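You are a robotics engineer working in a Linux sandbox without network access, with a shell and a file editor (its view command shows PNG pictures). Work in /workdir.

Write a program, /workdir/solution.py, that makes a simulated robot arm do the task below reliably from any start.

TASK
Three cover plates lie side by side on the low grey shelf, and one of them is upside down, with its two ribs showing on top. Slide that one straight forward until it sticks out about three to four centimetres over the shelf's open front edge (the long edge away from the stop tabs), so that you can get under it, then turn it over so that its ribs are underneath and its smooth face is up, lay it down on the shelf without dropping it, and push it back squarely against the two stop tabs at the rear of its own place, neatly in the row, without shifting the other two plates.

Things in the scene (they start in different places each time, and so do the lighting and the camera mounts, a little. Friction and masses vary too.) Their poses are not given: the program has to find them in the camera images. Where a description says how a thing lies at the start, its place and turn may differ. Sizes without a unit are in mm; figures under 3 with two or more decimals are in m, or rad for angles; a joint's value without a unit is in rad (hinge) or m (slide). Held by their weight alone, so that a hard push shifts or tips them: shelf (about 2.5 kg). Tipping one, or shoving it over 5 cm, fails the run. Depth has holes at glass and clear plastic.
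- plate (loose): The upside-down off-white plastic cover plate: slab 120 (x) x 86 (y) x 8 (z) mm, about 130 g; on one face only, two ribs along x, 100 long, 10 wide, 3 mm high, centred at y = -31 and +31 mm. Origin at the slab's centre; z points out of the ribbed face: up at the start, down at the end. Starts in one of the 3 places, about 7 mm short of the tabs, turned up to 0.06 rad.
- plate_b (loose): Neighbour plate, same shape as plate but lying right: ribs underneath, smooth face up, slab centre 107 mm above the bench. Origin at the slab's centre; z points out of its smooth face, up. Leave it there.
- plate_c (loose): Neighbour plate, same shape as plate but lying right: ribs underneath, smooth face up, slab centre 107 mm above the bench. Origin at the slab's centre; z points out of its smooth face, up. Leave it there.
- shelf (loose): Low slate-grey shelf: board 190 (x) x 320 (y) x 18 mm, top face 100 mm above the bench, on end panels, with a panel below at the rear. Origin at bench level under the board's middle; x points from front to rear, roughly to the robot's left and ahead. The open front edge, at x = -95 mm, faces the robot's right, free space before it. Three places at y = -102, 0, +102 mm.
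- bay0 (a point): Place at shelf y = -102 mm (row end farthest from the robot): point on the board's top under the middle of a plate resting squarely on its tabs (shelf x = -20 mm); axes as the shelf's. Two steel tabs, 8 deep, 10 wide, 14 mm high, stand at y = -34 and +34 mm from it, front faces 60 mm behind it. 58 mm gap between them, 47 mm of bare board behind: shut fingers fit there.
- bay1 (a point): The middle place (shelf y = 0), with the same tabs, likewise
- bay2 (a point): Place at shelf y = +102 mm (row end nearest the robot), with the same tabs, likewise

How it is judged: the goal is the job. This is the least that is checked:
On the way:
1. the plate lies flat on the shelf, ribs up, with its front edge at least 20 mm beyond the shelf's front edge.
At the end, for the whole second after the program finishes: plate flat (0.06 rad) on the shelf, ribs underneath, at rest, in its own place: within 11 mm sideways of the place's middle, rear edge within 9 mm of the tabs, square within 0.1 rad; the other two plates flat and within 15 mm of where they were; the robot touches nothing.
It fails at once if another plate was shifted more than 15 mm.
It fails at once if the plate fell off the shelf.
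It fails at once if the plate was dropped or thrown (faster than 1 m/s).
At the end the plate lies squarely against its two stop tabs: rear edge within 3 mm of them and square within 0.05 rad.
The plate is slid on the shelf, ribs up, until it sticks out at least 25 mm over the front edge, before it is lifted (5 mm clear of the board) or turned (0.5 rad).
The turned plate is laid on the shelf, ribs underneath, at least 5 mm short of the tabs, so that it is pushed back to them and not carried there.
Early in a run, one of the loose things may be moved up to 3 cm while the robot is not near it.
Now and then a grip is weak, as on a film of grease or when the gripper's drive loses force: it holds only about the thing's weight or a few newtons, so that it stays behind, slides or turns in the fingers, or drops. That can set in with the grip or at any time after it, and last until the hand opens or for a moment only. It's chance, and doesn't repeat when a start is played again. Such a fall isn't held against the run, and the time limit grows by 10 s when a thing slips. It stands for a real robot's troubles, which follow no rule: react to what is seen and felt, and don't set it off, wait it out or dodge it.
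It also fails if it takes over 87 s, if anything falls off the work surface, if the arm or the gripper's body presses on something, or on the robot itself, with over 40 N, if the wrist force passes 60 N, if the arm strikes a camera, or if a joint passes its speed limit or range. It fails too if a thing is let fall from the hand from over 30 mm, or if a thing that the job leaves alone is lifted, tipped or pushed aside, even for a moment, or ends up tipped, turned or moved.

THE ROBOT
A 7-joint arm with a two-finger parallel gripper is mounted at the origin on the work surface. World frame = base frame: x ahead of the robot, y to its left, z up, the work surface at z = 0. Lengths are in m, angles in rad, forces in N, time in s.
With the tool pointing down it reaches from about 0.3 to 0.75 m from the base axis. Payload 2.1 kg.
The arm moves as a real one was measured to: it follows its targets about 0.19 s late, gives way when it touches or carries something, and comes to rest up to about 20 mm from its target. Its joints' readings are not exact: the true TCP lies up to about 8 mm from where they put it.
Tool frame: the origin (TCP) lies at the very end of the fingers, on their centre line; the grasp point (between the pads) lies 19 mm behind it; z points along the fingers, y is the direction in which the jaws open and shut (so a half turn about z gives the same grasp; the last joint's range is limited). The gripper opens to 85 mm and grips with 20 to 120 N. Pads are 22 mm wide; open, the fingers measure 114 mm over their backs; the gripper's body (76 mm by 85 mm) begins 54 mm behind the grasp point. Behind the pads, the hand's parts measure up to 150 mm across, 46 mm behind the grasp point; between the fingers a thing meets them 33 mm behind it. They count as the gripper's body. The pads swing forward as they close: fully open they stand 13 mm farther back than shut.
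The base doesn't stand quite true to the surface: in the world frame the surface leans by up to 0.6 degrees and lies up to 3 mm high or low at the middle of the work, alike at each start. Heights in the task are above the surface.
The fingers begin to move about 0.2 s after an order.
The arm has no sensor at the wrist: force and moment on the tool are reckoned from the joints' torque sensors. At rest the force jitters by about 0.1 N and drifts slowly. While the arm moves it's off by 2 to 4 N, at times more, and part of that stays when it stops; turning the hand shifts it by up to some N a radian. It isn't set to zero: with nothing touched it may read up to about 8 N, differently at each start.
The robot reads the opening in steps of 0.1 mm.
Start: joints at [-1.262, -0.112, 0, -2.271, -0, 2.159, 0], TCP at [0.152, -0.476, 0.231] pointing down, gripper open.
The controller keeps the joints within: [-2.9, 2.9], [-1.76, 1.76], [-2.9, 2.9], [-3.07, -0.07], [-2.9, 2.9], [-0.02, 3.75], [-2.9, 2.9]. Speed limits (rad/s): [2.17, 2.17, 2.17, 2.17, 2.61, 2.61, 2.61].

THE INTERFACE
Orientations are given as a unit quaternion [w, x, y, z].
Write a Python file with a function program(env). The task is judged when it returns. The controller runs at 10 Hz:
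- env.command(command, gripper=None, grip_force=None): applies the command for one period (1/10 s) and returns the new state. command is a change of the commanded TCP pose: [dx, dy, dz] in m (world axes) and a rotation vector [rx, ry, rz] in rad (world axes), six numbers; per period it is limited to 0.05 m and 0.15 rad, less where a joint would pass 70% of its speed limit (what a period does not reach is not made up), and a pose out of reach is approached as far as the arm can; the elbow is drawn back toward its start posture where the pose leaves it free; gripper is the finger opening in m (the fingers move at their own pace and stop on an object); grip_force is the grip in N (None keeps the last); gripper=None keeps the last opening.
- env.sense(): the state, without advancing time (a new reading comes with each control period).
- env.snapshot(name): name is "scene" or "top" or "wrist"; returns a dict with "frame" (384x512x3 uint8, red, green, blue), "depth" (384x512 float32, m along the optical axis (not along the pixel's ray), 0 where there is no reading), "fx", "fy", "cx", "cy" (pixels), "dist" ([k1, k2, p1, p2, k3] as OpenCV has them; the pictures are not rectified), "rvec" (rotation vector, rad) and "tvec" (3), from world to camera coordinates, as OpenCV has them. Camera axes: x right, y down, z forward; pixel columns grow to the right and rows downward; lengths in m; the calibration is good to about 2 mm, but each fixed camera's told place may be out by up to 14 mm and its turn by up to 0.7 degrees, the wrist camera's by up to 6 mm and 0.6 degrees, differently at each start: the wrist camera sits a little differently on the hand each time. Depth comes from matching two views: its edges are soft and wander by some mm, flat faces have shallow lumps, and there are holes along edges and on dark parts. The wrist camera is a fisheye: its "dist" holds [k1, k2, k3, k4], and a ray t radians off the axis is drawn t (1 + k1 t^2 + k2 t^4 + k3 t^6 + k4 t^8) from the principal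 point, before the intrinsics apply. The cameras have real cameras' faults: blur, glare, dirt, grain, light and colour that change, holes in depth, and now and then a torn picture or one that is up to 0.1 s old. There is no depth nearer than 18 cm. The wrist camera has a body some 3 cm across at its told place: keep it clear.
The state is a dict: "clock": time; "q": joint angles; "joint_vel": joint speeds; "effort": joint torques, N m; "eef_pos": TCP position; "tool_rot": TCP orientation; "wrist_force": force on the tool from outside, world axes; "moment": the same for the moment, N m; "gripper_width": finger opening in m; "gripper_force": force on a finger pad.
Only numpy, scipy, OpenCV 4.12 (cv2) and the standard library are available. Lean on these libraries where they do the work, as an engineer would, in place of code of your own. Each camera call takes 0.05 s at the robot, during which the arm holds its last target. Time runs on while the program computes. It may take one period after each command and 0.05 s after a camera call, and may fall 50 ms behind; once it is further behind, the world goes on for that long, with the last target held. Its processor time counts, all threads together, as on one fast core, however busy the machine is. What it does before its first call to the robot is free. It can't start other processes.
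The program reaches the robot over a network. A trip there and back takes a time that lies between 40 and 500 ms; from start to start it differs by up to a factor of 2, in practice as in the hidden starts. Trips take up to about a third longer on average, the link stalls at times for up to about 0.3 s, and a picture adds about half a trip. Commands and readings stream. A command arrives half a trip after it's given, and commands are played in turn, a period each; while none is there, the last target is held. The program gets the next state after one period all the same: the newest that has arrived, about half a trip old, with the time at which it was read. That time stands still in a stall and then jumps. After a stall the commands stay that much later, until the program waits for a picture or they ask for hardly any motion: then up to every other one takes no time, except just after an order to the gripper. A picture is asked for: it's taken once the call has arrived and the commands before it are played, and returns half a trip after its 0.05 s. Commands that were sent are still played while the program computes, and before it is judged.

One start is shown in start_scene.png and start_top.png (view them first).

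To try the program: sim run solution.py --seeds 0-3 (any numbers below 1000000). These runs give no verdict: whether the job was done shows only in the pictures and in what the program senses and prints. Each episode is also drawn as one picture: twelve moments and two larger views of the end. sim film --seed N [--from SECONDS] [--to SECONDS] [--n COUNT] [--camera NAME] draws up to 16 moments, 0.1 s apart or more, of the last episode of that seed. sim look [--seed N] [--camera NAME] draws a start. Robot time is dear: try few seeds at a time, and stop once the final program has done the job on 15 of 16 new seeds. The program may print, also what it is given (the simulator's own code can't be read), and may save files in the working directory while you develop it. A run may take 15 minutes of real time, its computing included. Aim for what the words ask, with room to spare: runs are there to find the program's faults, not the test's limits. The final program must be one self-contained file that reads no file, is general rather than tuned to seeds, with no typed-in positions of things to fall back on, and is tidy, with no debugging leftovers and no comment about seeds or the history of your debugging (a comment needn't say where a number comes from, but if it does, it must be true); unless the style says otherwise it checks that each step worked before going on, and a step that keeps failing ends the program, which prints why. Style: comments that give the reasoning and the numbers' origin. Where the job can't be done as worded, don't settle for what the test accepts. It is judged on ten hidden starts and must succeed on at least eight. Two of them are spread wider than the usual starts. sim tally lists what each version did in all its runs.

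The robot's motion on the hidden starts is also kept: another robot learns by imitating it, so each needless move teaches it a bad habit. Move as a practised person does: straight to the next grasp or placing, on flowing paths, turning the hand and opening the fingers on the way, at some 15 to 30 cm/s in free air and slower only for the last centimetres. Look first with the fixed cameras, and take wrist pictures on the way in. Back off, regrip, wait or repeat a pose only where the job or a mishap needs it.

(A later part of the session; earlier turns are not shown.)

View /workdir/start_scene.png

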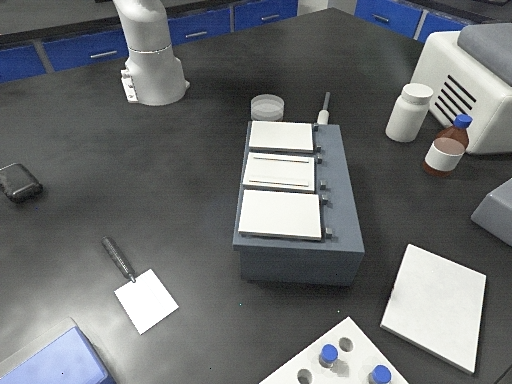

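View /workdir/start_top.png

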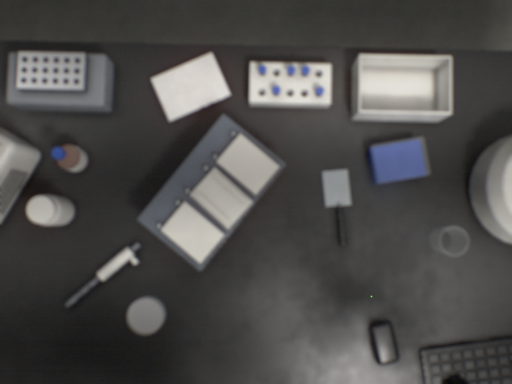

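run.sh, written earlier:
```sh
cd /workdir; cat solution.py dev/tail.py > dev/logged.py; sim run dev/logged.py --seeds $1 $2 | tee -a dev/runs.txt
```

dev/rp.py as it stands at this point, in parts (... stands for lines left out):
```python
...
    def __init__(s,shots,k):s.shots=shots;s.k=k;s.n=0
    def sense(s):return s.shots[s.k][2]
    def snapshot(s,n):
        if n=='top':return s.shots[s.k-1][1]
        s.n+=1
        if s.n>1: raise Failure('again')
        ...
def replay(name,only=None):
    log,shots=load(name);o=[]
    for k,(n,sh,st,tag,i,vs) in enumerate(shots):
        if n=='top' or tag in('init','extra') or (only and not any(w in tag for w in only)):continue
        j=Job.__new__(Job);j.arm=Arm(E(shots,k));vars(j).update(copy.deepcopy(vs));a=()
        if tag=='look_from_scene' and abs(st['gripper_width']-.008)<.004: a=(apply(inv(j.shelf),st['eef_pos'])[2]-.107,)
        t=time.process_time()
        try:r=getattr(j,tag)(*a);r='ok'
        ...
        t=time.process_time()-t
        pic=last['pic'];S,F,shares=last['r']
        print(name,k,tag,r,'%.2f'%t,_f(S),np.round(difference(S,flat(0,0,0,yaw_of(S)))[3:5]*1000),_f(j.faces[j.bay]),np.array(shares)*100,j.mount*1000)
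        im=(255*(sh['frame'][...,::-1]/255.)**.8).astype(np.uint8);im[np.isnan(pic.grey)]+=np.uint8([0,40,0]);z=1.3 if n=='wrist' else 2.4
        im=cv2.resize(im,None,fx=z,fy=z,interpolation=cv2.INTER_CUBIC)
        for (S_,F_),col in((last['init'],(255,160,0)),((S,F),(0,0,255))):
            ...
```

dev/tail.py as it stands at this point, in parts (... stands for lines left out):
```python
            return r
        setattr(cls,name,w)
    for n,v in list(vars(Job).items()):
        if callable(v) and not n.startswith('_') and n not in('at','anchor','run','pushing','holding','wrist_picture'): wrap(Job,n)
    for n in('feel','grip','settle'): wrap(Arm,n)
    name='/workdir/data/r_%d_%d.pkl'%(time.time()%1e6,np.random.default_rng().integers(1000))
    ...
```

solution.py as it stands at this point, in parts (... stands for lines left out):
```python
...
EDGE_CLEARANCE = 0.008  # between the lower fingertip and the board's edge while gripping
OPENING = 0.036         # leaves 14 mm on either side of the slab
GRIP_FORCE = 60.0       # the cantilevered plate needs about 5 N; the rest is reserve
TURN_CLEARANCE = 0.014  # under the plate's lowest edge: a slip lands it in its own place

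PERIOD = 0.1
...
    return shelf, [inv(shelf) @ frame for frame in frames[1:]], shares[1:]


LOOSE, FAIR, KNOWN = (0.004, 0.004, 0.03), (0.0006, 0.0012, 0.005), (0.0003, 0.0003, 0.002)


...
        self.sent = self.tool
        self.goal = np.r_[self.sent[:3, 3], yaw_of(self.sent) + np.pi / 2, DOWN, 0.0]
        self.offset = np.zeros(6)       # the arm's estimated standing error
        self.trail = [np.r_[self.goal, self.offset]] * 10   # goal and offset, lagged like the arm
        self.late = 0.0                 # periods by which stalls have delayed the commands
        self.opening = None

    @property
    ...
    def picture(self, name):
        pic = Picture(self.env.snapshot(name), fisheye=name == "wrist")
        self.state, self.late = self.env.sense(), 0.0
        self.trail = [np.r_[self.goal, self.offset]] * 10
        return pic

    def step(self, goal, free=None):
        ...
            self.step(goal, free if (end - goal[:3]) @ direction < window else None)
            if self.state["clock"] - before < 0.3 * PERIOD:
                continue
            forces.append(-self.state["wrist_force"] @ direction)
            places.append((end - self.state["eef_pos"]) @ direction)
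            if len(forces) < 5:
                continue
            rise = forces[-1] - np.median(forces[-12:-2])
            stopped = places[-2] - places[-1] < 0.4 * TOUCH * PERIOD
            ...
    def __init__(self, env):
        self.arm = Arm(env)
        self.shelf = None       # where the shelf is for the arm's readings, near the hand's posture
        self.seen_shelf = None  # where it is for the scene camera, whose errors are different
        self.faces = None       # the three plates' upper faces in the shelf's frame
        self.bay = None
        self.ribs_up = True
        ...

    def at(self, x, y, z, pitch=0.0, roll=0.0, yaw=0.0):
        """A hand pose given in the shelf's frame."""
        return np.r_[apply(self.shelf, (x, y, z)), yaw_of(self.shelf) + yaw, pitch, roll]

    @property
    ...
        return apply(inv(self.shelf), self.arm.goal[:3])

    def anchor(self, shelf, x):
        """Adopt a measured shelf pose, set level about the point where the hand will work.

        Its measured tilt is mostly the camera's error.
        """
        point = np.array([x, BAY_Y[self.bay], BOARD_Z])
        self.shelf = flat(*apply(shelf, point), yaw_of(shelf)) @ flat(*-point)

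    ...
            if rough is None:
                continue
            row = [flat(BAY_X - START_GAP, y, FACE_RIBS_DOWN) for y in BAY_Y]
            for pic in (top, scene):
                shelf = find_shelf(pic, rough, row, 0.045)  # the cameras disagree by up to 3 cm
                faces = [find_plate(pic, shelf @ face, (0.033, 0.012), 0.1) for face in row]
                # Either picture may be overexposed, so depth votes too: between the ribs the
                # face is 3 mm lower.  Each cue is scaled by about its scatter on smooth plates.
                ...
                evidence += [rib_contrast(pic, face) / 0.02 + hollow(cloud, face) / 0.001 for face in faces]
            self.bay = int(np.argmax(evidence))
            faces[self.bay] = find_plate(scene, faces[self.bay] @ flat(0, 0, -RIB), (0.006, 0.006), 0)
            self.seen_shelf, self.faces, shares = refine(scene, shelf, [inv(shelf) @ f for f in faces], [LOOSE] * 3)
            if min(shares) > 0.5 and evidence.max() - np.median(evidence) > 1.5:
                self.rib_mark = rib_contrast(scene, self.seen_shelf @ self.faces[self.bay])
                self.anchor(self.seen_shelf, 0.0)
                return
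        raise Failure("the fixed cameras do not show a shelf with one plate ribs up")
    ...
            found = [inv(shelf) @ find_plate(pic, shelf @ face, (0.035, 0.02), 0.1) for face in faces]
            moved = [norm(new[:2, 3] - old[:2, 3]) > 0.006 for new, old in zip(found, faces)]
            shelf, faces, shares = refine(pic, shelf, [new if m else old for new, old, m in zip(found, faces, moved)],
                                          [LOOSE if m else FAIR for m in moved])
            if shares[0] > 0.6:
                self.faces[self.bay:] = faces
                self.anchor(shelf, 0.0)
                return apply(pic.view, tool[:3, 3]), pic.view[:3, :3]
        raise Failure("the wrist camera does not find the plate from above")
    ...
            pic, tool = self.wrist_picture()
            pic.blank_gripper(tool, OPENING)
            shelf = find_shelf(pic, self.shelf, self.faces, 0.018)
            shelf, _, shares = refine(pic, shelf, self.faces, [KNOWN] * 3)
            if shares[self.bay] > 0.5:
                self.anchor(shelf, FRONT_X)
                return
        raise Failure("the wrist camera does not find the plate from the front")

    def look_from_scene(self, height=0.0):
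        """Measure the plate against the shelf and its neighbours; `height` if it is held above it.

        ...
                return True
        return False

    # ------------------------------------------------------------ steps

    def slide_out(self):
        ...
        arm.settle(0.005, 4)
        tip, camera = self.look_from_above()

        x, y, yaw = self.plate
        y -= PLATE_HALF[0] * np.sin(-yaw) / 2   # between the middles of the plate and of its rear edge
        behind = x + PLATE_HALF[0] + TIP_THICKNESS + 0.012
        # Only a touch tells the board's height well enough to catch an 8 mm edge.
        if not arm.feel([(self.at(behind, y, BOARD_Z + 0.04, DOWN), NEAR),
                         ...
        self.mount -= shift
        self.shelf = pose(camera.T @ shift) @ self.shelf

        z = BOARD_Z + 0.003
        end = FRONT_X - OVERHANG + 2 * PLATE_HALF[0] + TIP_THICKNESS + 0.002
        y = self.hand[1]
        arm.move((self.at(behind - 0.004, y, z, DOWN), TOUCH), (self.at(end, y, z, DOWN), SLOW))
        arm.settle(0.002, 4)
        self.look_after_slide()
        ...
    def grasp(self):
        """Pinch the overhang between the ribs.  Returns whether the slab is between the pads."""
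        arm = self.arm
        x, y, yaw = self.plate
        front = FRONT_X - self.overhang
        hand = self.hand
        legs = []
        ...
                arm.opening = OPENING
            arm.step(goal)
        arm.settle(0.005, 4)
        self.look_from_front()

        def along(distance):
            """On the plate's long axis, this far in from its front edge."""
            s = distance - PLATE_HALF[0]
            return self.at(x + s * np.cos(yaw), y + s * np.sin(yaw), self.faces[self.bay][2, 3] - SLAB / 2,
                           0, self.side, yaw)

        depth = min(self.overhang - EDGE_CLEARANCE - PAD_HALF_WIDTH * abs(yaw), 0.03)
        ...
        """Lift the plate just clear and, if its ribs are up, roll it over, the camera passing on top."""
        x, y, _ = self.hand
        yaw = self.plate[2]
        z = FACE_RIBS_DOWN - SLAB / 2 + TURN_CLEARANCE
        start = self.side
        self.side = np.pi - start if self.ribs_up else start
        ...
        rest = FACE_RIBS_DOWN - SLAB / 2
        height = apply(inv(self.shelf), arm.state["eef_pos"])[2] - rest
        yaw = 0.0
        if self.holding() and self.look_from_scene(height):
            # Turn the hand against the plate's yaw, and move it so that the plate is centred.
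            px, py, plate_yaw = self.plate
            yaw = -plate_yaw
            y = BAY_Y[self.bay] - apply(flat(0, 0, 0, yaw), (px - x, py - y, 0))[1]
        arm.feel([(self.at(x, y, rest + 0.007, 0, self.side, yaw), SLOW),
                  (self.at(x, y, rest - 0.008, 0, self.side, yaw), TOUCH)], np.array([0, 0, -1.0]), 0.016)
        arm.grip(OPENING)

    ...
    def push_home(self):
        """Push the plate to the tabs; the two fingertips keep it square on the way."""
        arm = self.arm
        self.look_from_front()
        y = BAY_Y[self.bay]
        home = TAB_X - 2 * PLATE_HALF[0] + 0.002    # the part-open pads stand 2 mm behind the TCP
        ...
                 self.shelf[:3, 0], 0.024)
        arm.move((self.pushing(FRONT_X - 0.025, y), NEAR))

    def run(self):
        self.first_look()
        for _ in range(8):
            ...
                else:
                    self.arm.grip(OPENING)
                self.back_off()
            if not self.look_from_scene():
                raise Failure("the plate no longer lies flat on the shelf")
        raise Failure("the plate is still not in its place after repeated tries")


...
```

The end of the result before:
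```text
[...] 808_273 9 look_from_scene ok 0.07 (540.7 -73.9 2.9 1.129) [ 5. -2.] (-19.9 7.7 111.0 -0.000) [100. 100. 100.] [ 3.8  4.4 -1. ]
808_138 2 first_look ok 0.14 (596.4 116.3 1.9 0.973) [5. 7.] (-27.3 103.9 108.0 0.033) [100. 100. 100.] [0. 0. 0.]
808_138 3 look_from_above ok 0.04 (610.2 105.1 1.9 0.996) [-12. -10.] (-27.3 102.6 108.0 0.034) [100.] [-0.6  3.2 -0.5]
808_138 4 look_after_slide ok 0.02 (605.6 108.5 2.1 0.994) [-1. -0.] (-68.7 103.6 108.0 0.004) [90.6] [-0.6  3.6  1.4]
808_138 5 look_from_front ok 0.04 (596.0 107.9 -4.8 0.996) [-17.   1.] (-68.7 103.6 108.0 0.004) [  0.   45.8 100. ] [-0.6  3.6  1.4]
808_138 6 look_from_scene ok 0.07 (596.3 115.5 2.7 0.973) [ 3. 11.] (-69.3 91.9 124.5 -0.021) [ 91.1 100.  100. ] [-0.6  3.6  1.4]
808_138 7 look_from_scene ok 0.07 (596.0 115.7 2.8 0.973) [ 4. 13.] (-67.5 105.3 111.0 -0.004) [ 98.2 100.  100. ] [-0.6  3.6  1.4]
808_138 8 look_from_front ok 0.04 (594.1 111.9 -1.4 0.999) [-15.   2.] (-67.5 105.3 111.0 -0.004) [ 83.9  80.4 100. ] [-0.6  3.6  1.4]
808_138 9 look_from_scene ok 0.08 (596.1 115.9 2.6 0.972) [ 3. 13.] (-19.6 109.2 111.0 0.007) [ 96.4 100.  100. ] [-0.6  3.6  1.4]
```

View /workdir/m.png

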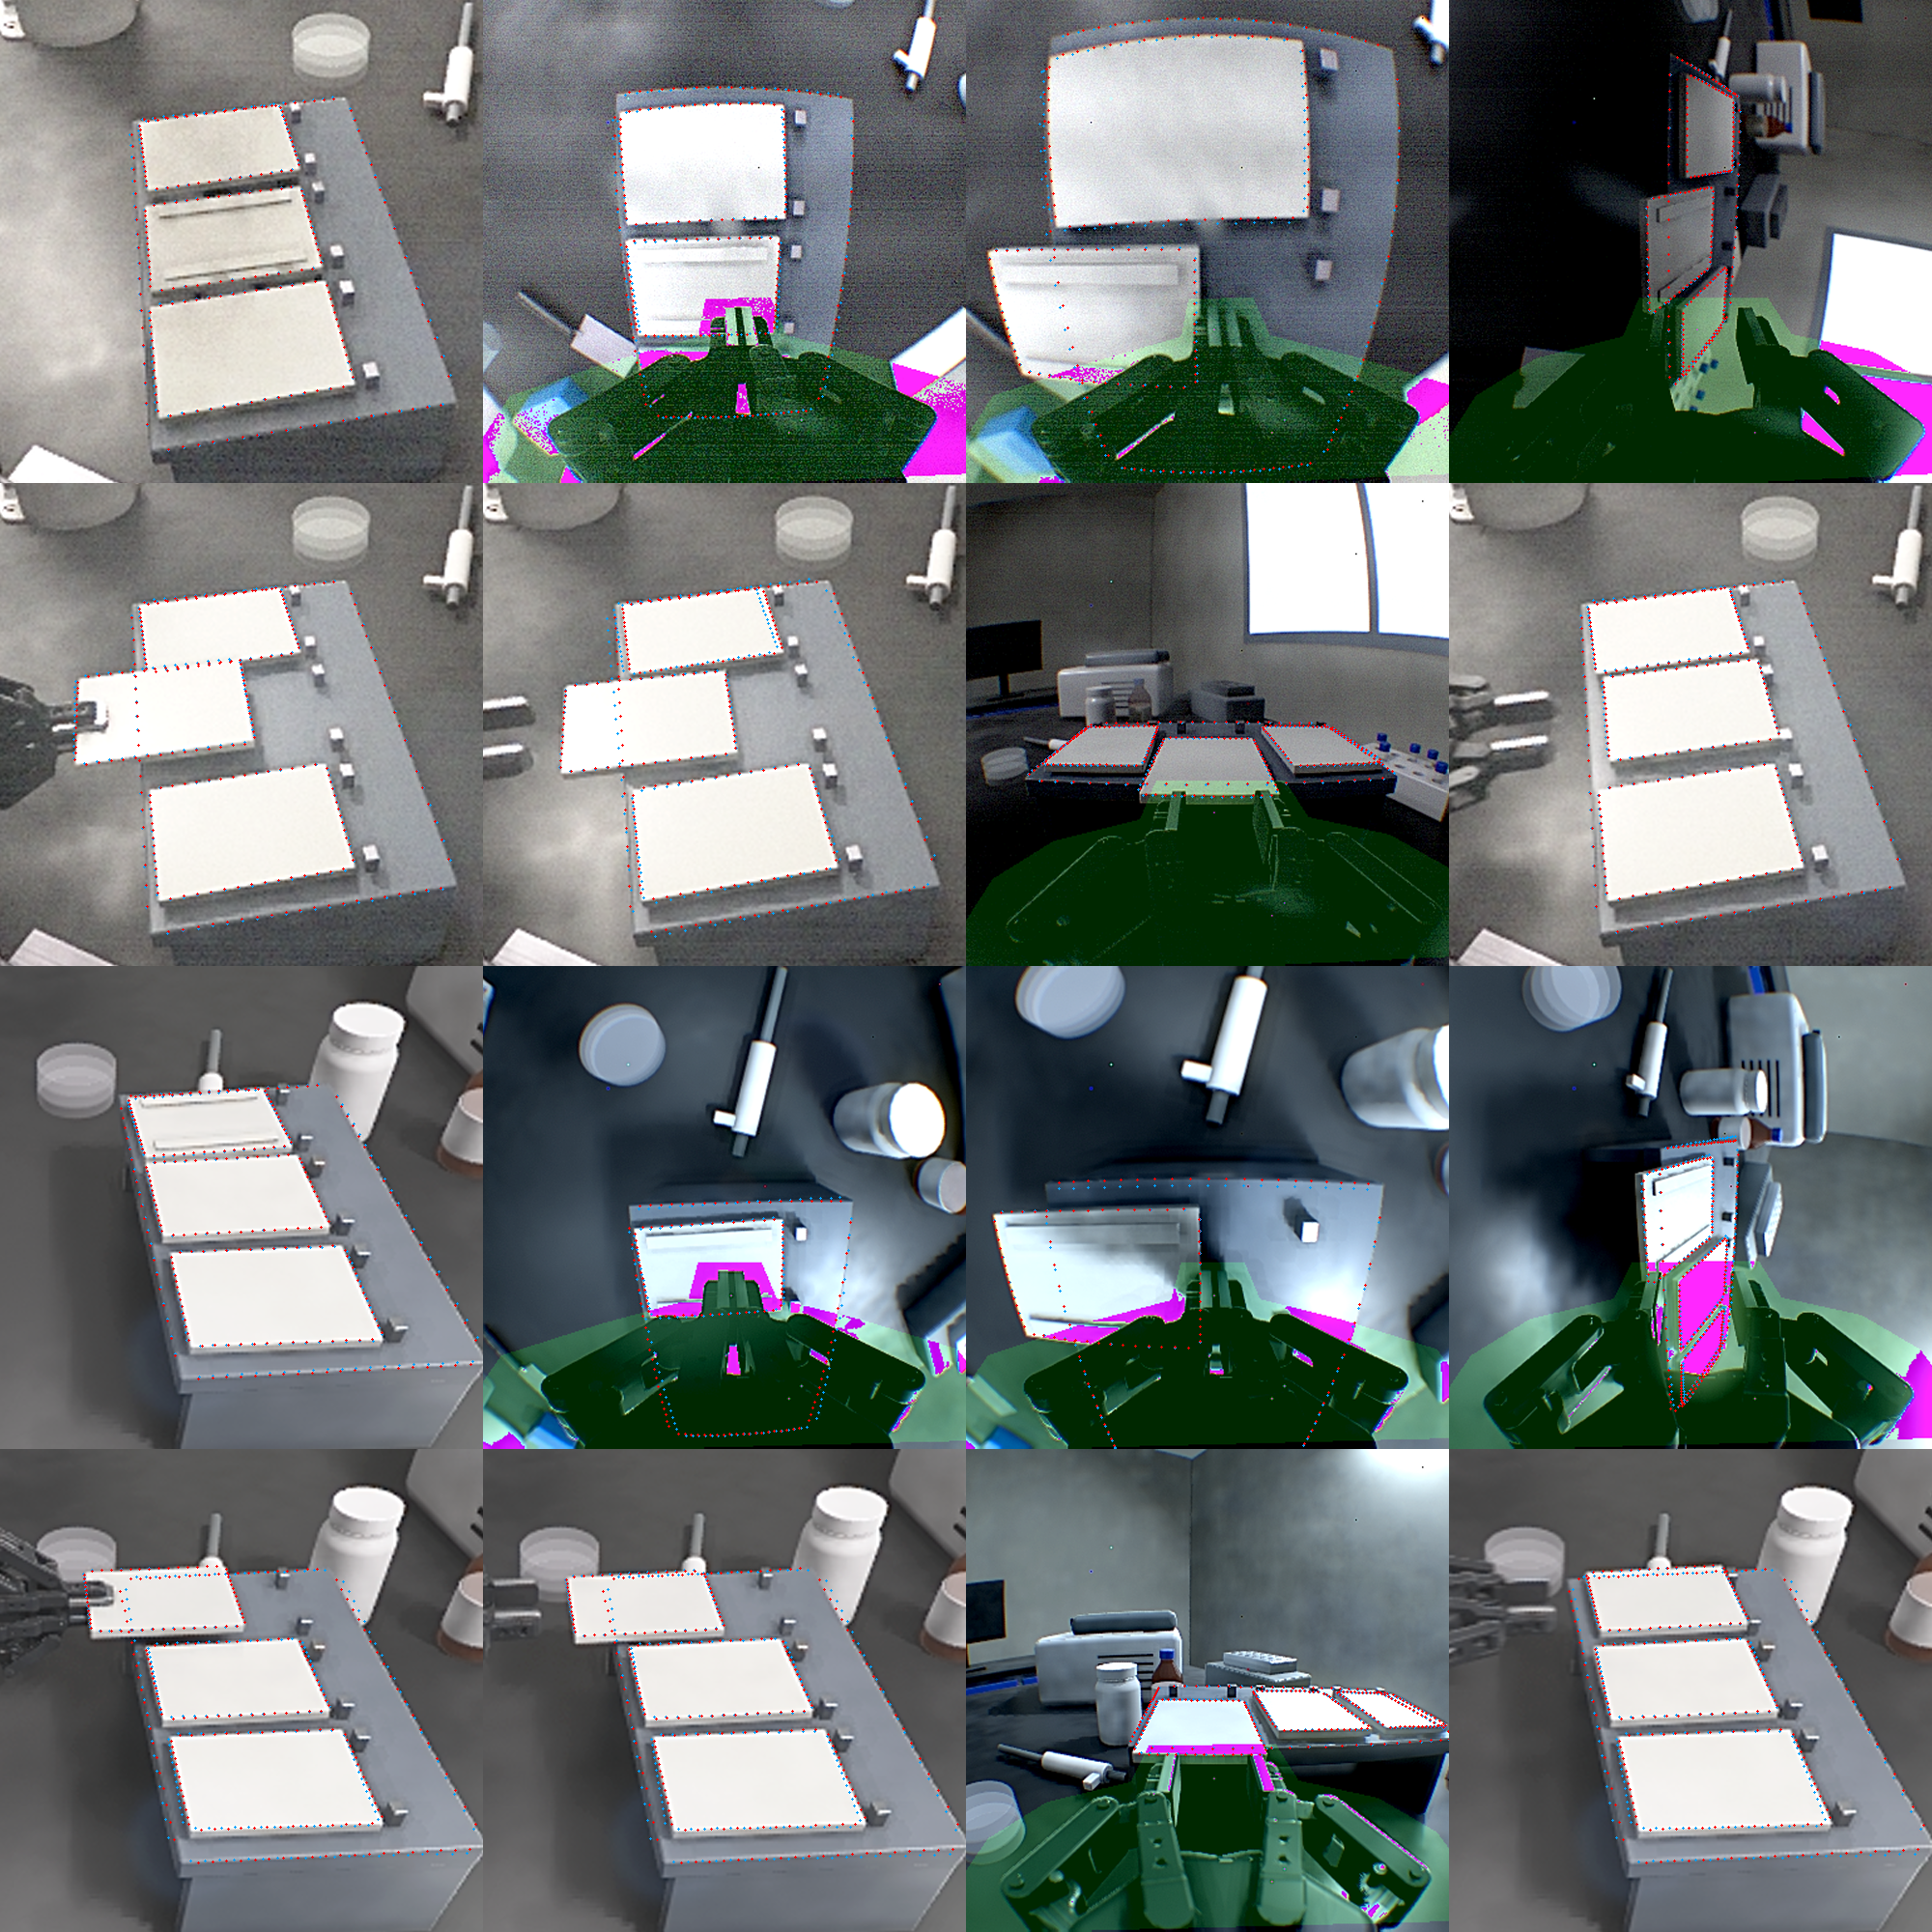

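```bash
cd /workdir; python3 - <<'E'
s=open('solution.py').read()
def R(a,b):
    global s
    assert a in s,a
    s=s.replace(a,b)
R("""        self.trail = [np.r_[self.goal, self.offset]] * 10   # goal and offset, lagged like the arm
""","""        self.trail = None               # recent goals and offsets, lagged as the arm lags
        self.mark_arrived()
""")
R("""        self.trail = [np.r_[self.goal, self.offset]] * 10
        return pic
""","""        self.mark_arrived()
        return pic

    def mark_arrived(self):
        self.trail = [np.r_[self.goal, self.offset]] * 10
""")
R("""@ direction)
                return True""","""@ direction)
                self.mark_arrived()
                return True""")
R("""        self.seen_shelf = None  # where it is for the scene camera, whose errors are different
""","""        self.slope = 0.0        # the hand's pitch that is parallel to the board
        self.seen = {}          # where it is for each fixed camera, whose errors are different
""")
R("yaw_of(self.shelf) + yaw, pitch, roll]","yaw_of(self.shelf) + yaw, self.slope + pitch, roll]")
R('''        """Adopt a measured shelf pose, set level about the point where the hand will work.

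        Its measured tilt is mostly the camera's error.
        """
''','''        """Adopt a measured shelf pose, set level about the point where the hand will work."""
        self.slope = np.clip(-shelf[2, 0], -0.025, 0.025)
''')
R("""            for pic in (top, scene):
                shelf = find_shelf(pic, rough, row, 0.045)  # the cameras disagree by up to 3 cm
""","""            for name, pic in (("top", top), ("scene", scene)):
                shelf = self.seen[name] = find_shelf(pic, rough, row, 0.045)    # they disagree by up to 3 cm
""")
R("self.seen_shelf, self.faces, shares = refine(scene","shelf, self.faces, shares = refine(scene")
R("rib_contrast(scene, self.seen_shelf @","rib_contrast(scene, shelf @")
R("self.anchor(self.seen_shelf, 0.0)","self.anchor(shelf, 0.0)")
R("""            shelf, _, shares = refine(pic, shelf, self.faces, [KNOWN] * 3)
            if shares[self.bay] > 0.5:
""","""            shelf, faces, shares = refine(pic, shelf, self.faces, [SIDEWAYS if i == self.bay else FAIR for i in range(3)])
            if shares[self.bay] > 0.5:
                self.faces[self.bay] = faces[self.bay]
""")
R("LOOSE, FAIR, KNOWN = (0.004, 0.004, 0.03), (0.0006, 0.0012, 0.005), (0.0003, 0.0003, 0.002)","""# How far a plate may lie from where it is expected: (x, y, yaw).
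LOOSE = (0.004, 0.004, 0.03)
SIDEWAYS = (0.0006, 0.003, 0.01)    # last seen by the scene camera, which is coarse along y
FAIR = (0.0005, 0.0008, 0.004)
KNOWN = (0.0003, 0.0003, 0.002)""")
R("[LOOSE if m else FAIR for m in moved]","[LOOSE if m else SIDEWAYS for m in moved]")
a=s.index("    def look_from_scene");b=s.index("    # ------------------------------------------------------------ steps")
s=s[:a]+'''    def look_from_fixed(self, name, height=0.0):
        """Measure the plate against the shelf and its neighbours; `height` if it is held above them.

        Returns whether it was found, level.
        """
        others = [face for i, face in enumerate(self.faces) if i != self.bay]
        for _ in range(2):
            pic = self.arm.picture(name)
            shelf = find_shelf(pic, self.seen[name], others, 0.035)
            face = find_plate(pic, shelf @ flat(-0.055, BAY_Y[self.bay], FACE_RIBS_DOWN + height), (0.045, 0.03), 0.4)
            ribs_up = self.ribs_up
            # The top camera is too blurred for ribs, and so is the scene camera in bad light:
            # then the grip's having lasted through the turn has to do.
            if name == "scene" and self.rib_mark > 0.07:
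                ribs_up = rib_contrast(pic, face) > 0.5 * self.rib_mark
            if ribs_up:
                face = find_plate(pic, face @ flat(0, 0, -RIB), (0.006, 0.006), 0)
            shelf, faces, shares = refine(pic, shelf, [inv(shelf) @ face] + others, [LOOSE, KNOWN, KNOWN])
            if shares[0] > 0.65:
                self.seen[name], self.faces[self.bay], self.ribs_up = shelf, faces[0], ribs_up
                return True
        return False

'''+s[b:]
R("self.look_from_scene(height)",'self.look_from_fixed("top", height)')
R("""            if not self.look_from_scene():
                raise Failure("the plate no longer lies flat on the shelf")
""","""            if not self.look_from_fixed("scene"):
                raise Failure("the plate no longer lies flat on the shelf")
            if self.is_home():
                return
            self.look_from_front()
""")
R("""            x, y, yaw = self.plate
            aside = abs(y - BAY_Y[self.bay])
            if not self.ribs_up and TAB_X - x - PLATE_HALF[0] < 0.002 and abs(yaw) < 0.035 and aside < 0.008:
                return
            if not self.ribs_up and aside < 0.007 and abs(yaw) < 0.1:
""","""            _, y, yaw = self.plate
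            if not self.ribs_up and abs(y - PLATE_HALF[0] * yaw - BAY_Y[self.bay]) < 0.010 and abs(yaw) < 0.12:
""")
R("""    def run(self):""","""    def is_home(self):
        x, y, yaw = self.plate
        return (not self.ribs_up and TAB_X - x - PLATE_HALF[0] < 0.002 and abs(yaw) < 0.035
                and abs(y - BAY_Y[self.bay]) < 0.008)

    def run(self):""")
a=s.index("        self.look_from_front()\n        y = BAY_Y");b=s.index("    def is_home")
s=s[:a]+'''        _, y, yaw = self.plate
        front, middle = FRONT_X - self.overhang, BAY_Y[self.bay]
        home = TAB_X - 2 * PLATE_HALF[0] + 0.002    # the part-open pads stand 2 mm behind the TCP
        # The plate follows the fingertips, so a slightly slanted push also centres it.
        slant = np.clip(middle - (y - PLATE_HALF[0] * yaw), -0.15 * abs(home - front), 0.15 * abs(home - front))
        legs = [(self.pushing(min(front, home - 0.005), middle), SLOW), (self.pushing(home - 0.005, middle + slant), SLOW),
                (self.pushing(home + 0.014, middle + slant), 0.7 * TOUCH)]
        arm.feel(legs, self.shelf[:3, 0], 0.024)
        arm.move((self.pushing(FRONT_X - 0.025, middle + slant), NEAR))

'''+s[b:]
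R("self.faces[self.bay][2, 3] - SLAB / 2,\n                           0,","z, 0,")
R("""        def along(distance):""","""        x, y, yaw = self.plate
        # A little high, so that the lower pad meets the plate first: the upper one would tip it.
        z = self.faces[self.bay][2, 3] - SLAB / 2 + 0.003

        def along(distance):""")
R("""        x, y, yaw = self.plate
        front = FRONT_X - self.overhang
        hand""","""        y, front = self.plate[1], FRONT_X - self.overhang
        hand""")
R("z = BOARD_Z + 0.003\n","z = BOARD_Z + 0.0035\n")
R("arm.move((self.at(behind - 0.004, y, z, DOWN), TOUCH),","arm.move((self.at(behind - 0.002, y, z + 0.001, DOWN), TOUCH),")
R("z = FACE_RIBS_DOWN - SLAB / 2 + TURN_CLEARANCE","z = FACE_RIBS_DOWN - SLAB / 2 + TURN_CLEARANCE").__class__
R("TURN_CLEARANCE = 0.014","TURN_CLEARANCE = 0.015")
R("rest + 0.007, 0, self.side, yaw), SLOW","rest + 0.008, 0, self.side, yaw), SLOW")
R("rest - 0.008, 0, self.side, yaw), TOUCH)], np.array([0, 0, -1.0]), 0.016","rest - 0.008, 0, self.side, yaw), TOUCH)], np.array([0, 0, -1.0]), 0.018")
open('solution.py','w').write(s)
r=open('dev/rp.py').read()
r=r.replace("if n=='top' or tag in","if (n=='top' and tag=='first_look') or tag in").replace("if n=='top':return","if n=='top' and s.shots[s.k][0]!='top':return")
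r=r.replace("        if tag=='look_from_scene' and abs(st['gripper_width']-.008)<.004: a=(apply(inv(j.shelf),st['eef_pos'])[2]-.107,)","        if tag=='look_from_fixed': a=(n,apply(inv(j.shelf),st['eef_pos'])[2]-.107 if n=='top' else 0)").replace("z=1.3 if n=='wrist' else 2.4","z=1.3 if n=='wrist' else 2.4 if n=='scene' else 3")
r=r.replace("im[np.isnan(pic.grey)]+=np.uint8([0,40,0])","im[np.isnan(pic.grey),0]//=2")
open('dev/rp.py','w').write(r)
E
sed -i "s/'pushing','holding'/'pushing','is_home','holding'/" dev/tail.py; echo "np.set_printoptions(suppress=True)" >> dev/tail.py; sh dev/run.sh 9-14
```

```text
seed 9: ran (26.76 s, 0.44 s of it while the program computed)
  peaks (forces smoothed over 0.04 s; joint_speed as a share of its limit): {'wrist_N': 9.29, 'joint_speed': 0.49}
  printed:
    0.5 first_look bay 1 S (539.4 26.9 1.2 1.168) P (-25.4 1.6 108.0 0.050) up [1. 1. 1.] 
    3.8 look_from_above bay 1 S (553.8 18.0 0.4 1.182) P (-26.0 2.7 108.0 0.051) up [1. 1.] [ 3.2  2.8 -0.6]
    6.2    feel True [ 51.3   3.5 101.5] w -0.0 f 3.8
    8.3 look_after_slide bay 1 S (552.9 18.2 1.9 1.182) P (-69.9 8.2 108.0 -0.004) up [1. 1.] [3.3 3.2 1.1]
    11.0 look_from_front bay 1 S (539.6 20.7 -5.2 1.191) P (-70.0 8.4 108.0 -0.006) up [0.25 1.   1.  ] 
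    13.9    grip None [-104.4    8.4  106.7] w 6.6 f 61.6
    17.8 look_from_fixed bay 1 S (539.6 20.7 -5.2 1.191) P (-68.2 3.8 125.0 0.000) dn [0.96 1.   1.  ] 
    19.2    feel True [-103.1   -3.   107.7] w 6.6 f 61.6
    19.7    grip None [-103.    -5.9  111.1] w 33.6 f 0.0
    21.9 look_from_fixed bay 1 S (539.6 20.7 -5.2 1.191) P (-68.7 -1.0 111.0 -0.000) dn [1. 1. 1.] 
    22.2 look_from_front bay 1 S (542.6 23.3 -3.6 1.188) P (-68.7 -0.6 111.0 -0.001) dn [0.98 1.   0.96] 
    24.4    feel True [-76.8   0.4 115.9] w 36.0 f 1.0
    25.3 look_from_fixed bay 1 S (542.6 23.3 -3.6 1.188) P (-19.0 0.5 111.0 0.005) dn [1. 1. 1.] 
    The plate lies ribs down against its tabs.
    /workdir/data/r_219912_806.pkl
seed 10: stopped at 13.43 s: the arm or the gripper's body pressed on something with over 40 N (gripper body/arm wrist3 on tip_box_c1) (13.43 s, 0.27 s of it while the program computed)
  peaks (forces smoothed over 0.04 s; joint_speed as a share of its limit): {'wrist_N': 41.87, 'joint_speed': 0.41}
  printed:
    0.5 first_look bay 0 S (531.2 -25.5 -0.9 1.130) P (-27.6 -103.9 108.0 0.000) up [1.   0.98 1.  ] 
    3.9 look_from_above bay 0 S (535.2 -46.6 -5.1 1.148) P (-27.8 -104.1 108.0 0.002) up [1. 1. 1.] [-3.2  4.4 -0.6]
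    6.0    feel True [  48.3 -106.1  107.1] w -0.0 f 3.6
    8.2 look_after_slide bay 0 S (531.1 -44.9 2.0 1.148) P (-71.9 -104.8 108.0 -0.017) up [0.71 1.  ] [-3.   6.3  7.6]
    10.9 look_from_front bay 0 S (519.7 -41.5 -6.4 1.155) P (-71.4 -103.4 108.0 -0.016) up [1.   1.   0.95] 
    /workdir/data/r_219912_308.pkl
seed 11: ran (26.05 s, 0.36 s of it while the program computed)
  peaks (forces smoothed over 0.04 s; joint_speed as a share of its limit): {'wrist_N': 10.67, 'joint_speed': 0.5}
  printed:
    0.5 first_look bay 2 S (559.5 -32.8 -5.7 0.913) P (-27.6 103.4 108.0 -0.041) up [1. 1. 1.] 
    3.7 look_from_above bay 2 S (574.5 -30.7 -3.4 0.923) P (-27.2 101.8 108.0 -0.045) up [1.] [ 2.2  5.7 -1.1]
    5.8    feel True [ 50.4  99.1 105.3] w 0.0 f 1.9
    7.9 look_after_slide bay 2 S (571.7 -28.9 2.0 0.923) P (-69.5 99.1 108.0 0.004) up [0.91] [2.5 7.1 5. ]
    10.4 look_from_front bay 2 S (554.9 -28.1 -3.2 0.948) P (-69.5 100.1 108.0 0.005) up [0.   0.29 0.78] 
    13.0    grip None [-104.1   98.6  107. ] w 6.3 f 62.2
    16.9 look_from_fixed bay 2 S (554.9 -28.1 -3.2 0.948) P (-71.9 103.4 124.7 0.014) dn [0.91 0.66 1.  ] 
    18.3    feel True [-103.5  100.7  106.9] w 6.3 f 62.3
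    18.8    grip None [-102.5  100.5  109.7] w 34.5 f 0.0
    21.0 look_from_fixed bay 2 S (554.9 -28.1 -3.2 0.948) P (-70.0 100.7 111.0 0.002) dn [1. 1. 1.] 
    21.3 look_from_front bay 2 S (561.8 -21.7 -1.7 0.924) P (-70.0 99.7 111.0 0.002) dn [0.95 1.   1.  ] 
    23.7    feel True [-78.5 104.2 116.2] w 36.0 f 1.7
    24.6 look_from_fixed bay 2 S (561.8 -21.7 -1.7 0.924) P (-20.1 102.9 111.0 -0.001) dn [1. 1. 1.] 
    The plate lies ribs down against its tabs.
    /workdir/data/r_219912_355.pkl
seed 12: ran (28.32 s, 0.46 s of it while the program computed)
  peaks (forces smoothed over 0.04 s; joint_speed as a share of its limit): {'wrist_N': 9.14, 'joint_speed': 0.51}
  printed:
    0.7 first_look bay 1 S (575.1 55.6 -11.7 0.960) P (-27.5 -0.8 108.0 -0.054) up [1. 1. 1.] 
    4.4 look_from_above bay 1 S (579.2 48.1 2.2 0.971) P (-27.6 -1.5 108.0 -0.049) up [1. 1.] [ 1.   2.2 -0.4]
    6.7    feel True [50.7 -3.5 99.7] w -0.0 f 3.9
    8.8 look_after_slide bay 1 S (579.3 48.0 2.0 0.971) P (-71.5 -2.4 108.0 -0.002) up [0.84 1.  ] [ 0.9  2.1 -0.7]
    11.7 look_from_front bay 1 S (566.9 51.8 -5.0 0.977) P (-71.2 -2.3 108.0 -0.002) up [0.54 1.   1.  ] 
    15.0    grip None [-103.8   -2.1  107.3] w 6.7 f 60.5
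    18.9 look_from_fixed bay 1 S (566.9 51.8 -5.0 0.977) P (-69.9 -0.5 127.3 -0.034) dn [0.96 1.   1.  ] 
    20.0    feel True [-103.1   -1.7  108.9] w 6.7 f 60.6
    20.6    grip None [-102.9   -3.7  110.5] w 35.8 f 0.0
    22.9 look_from_fixed bay 1 S (566.9 51.8 -5.0 0.977) P (-69.7 -1.6 111.0 0.001) dn [1. 1. 1.] 
    23.2 look_from_front bay 1 S (565.9 54.3 -1.5 0.989) P (-69.5 -2.0 111.0 0.003) dn [1.   1.   0.98] 
    25.8    feel True [-74.1   2.7 116. ] w 36.0 f 1.5
    26.9 look_from_fixed bay 1 S (565.9 54.3 -1.5 0.989) P (-19.5 1.2 111.0 -0.002) dn [1. 1. 1.] 
    The plate lies ribs down against its tabs.
    /workdir/data/r_219912_173.pkl
seed 13: ran (28.2 s, 0.41 s of it while the program computed)
  peaks (forces smoothed over 0.04 s; joint_speed as a share of its limit): {'wrist_N': 9.29, 'joint_speed': 0.5}
  printed:
    0.6 first_look bay 1 S (611.7 53.9 -2.9 0.986) P (-27.9 1.8 108.0 -0.061) up [1.   1.   0.95] 
    4.2 look_from_above bay 1 S (621.6 46.7 1.0 1.002) P (-28.1 2.7 108.0 -0.061) up [1. 1.] [ 4.1  3.8 -0.9]
    6.6    feel True [ 50.3   0.5 100.9] w 0.0 f 3.2
    8.8 look_after_slide bay 1 S (621.1 47.0 1.9 1.002) P (-73.0 1.4 108.0 0.012) up [1. 1.] [4.2 4.  0.2]
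    11.6 look_from_front bay 1 S (608.5 51.7 -5.3 1.014) P (-72.9 1.7 108.0 0.014) up [0.54 0.98 0.98] 
    14.7    grip None [-104.1    0.1  107.1] w 6.8 f 59.8
    18.7 look_from_fixed bay 1 S (608.5 51.7 -5.3 1.014) P (-73.0 0.2 126.9 -0.015) dn [0.96 1.   1.  ] 
    19.9    feel True [-102.8   -0.7  108.5] w 6.8 f 59.9
    20.4    grip None [-102.6   -4.   111.7] w 36.0 f 0.0
    22.8 look_from_fixed bay 1 S (608.5 51.7 -5.3 1.014) P (-71.0 -2.2 111.0 0.001) dn [1.   1.   0.95] 
    23.1 look_from_front bay 1 S (610.0 52.1 -1.8 1.008) P (-70.8 -1.7 111.0 0.001) dn [1.   1.   0.91] 
    25.7    feel True [-75.6   1.7 116.2] w 36.0 f 1.6
    26.8 look_from_fixed bay 1 S (610.0 52.1 -1.8 1.008) P (-19.3 -1.1 111.0 -0.003) dn [1.   1.   0.95] 
    The plate lies ribs down against its tabs.
    /workdir/data/r_219925_803.pkl
seed 14: ran (26.68 s, 0.56 s of it while the program computed)
  peaks (forces smoothed over 0.04 s; joint_speed as a share of its limit): {'wrist_N': 8.01, 'joint_speed': 0.5}
  printed:
    0.5 first_look bay 0 S (518.8 45.4 -0.7 1.207) P (-26.3 -100.7 108.0 0.026) up [1. 1. 1.] 
    3.8 look_from_above bay 0 S (529.3 32.0 -1.5 1.207) P (-26.8 -102.5 108.0 0.029) up [1. 1. 1.] [ 2.2  5.1 -1. ]
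    6.0    feel True [  51.1 -102.6  103.5] w -0.0 f 2.9
    8.0 look_after_slide bay 0 S (527.1 32.6 2.0 1.207) P (-71.5 -100.0 108.0 -0.004) up [0.88 1.  ] [2.4 6.  3. ]
    10.7 look_from_front bay 0 S (514.6 34.8 -6.6 1.216) P (-71.1 -99.5 108.0 -0.004) up [1. 1. 1.] 
    13.7    grip None [-104.1  -99.8  107.3] w 6.5 f 62.5
    17.5 look_from_fixed bay 0 S (514.6 34.8 -6.6 1.216) P (-68.4 -97.2 127.7 -0.010) dn [0.95 1.   1.  ] 
    18.9    feel True [-103.3 -107.   108.1] w 6.5 f 62.5
    19.4    grip None [-103.5 -109.6  110.8] w 34.6 f 0.0
    21.8 look_from_fixed bay 0 S (514.6 34.8 -6.6 1.216) P (-68.7 -103.6 111.0 -0.005) dn [1. 1. 1.] 
    22.0 look_from_front bay 0 S (516.9 38.0 -4.6 1.221) P (-68.5 -105.5 111.0 -0.003) dn [1. 1. 1.] 
    24.4    feel True [-77.1 -99.2 116.2] w 36.0 f 1.3
    25.2 look_from_fixed bay 0 S (516.9 38.0 -4.6 1.221) P (-19.3 -100.1 111.0 0.002) dn [1. 1. 1.] 
    The plate lies ribs down against its tabs.
    /workdir/data/r_219934_919.pkl
seed 9 drawn, picture: /workdir/pics/film_47_9.png
seed 10 drawn, picture: /workdir/pics/film_47_10.png
seed 11 drawn, picture: /workdir/pics/film_47_11.png
seed 12 drawn, picture: /workdir/pics/film_47_12.png
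seed 13 drawn, picture: /workdir/pics/film_47_13.png
seed 14 drawn, picture: /workdir/pics/film_47_14.png
6 run
```

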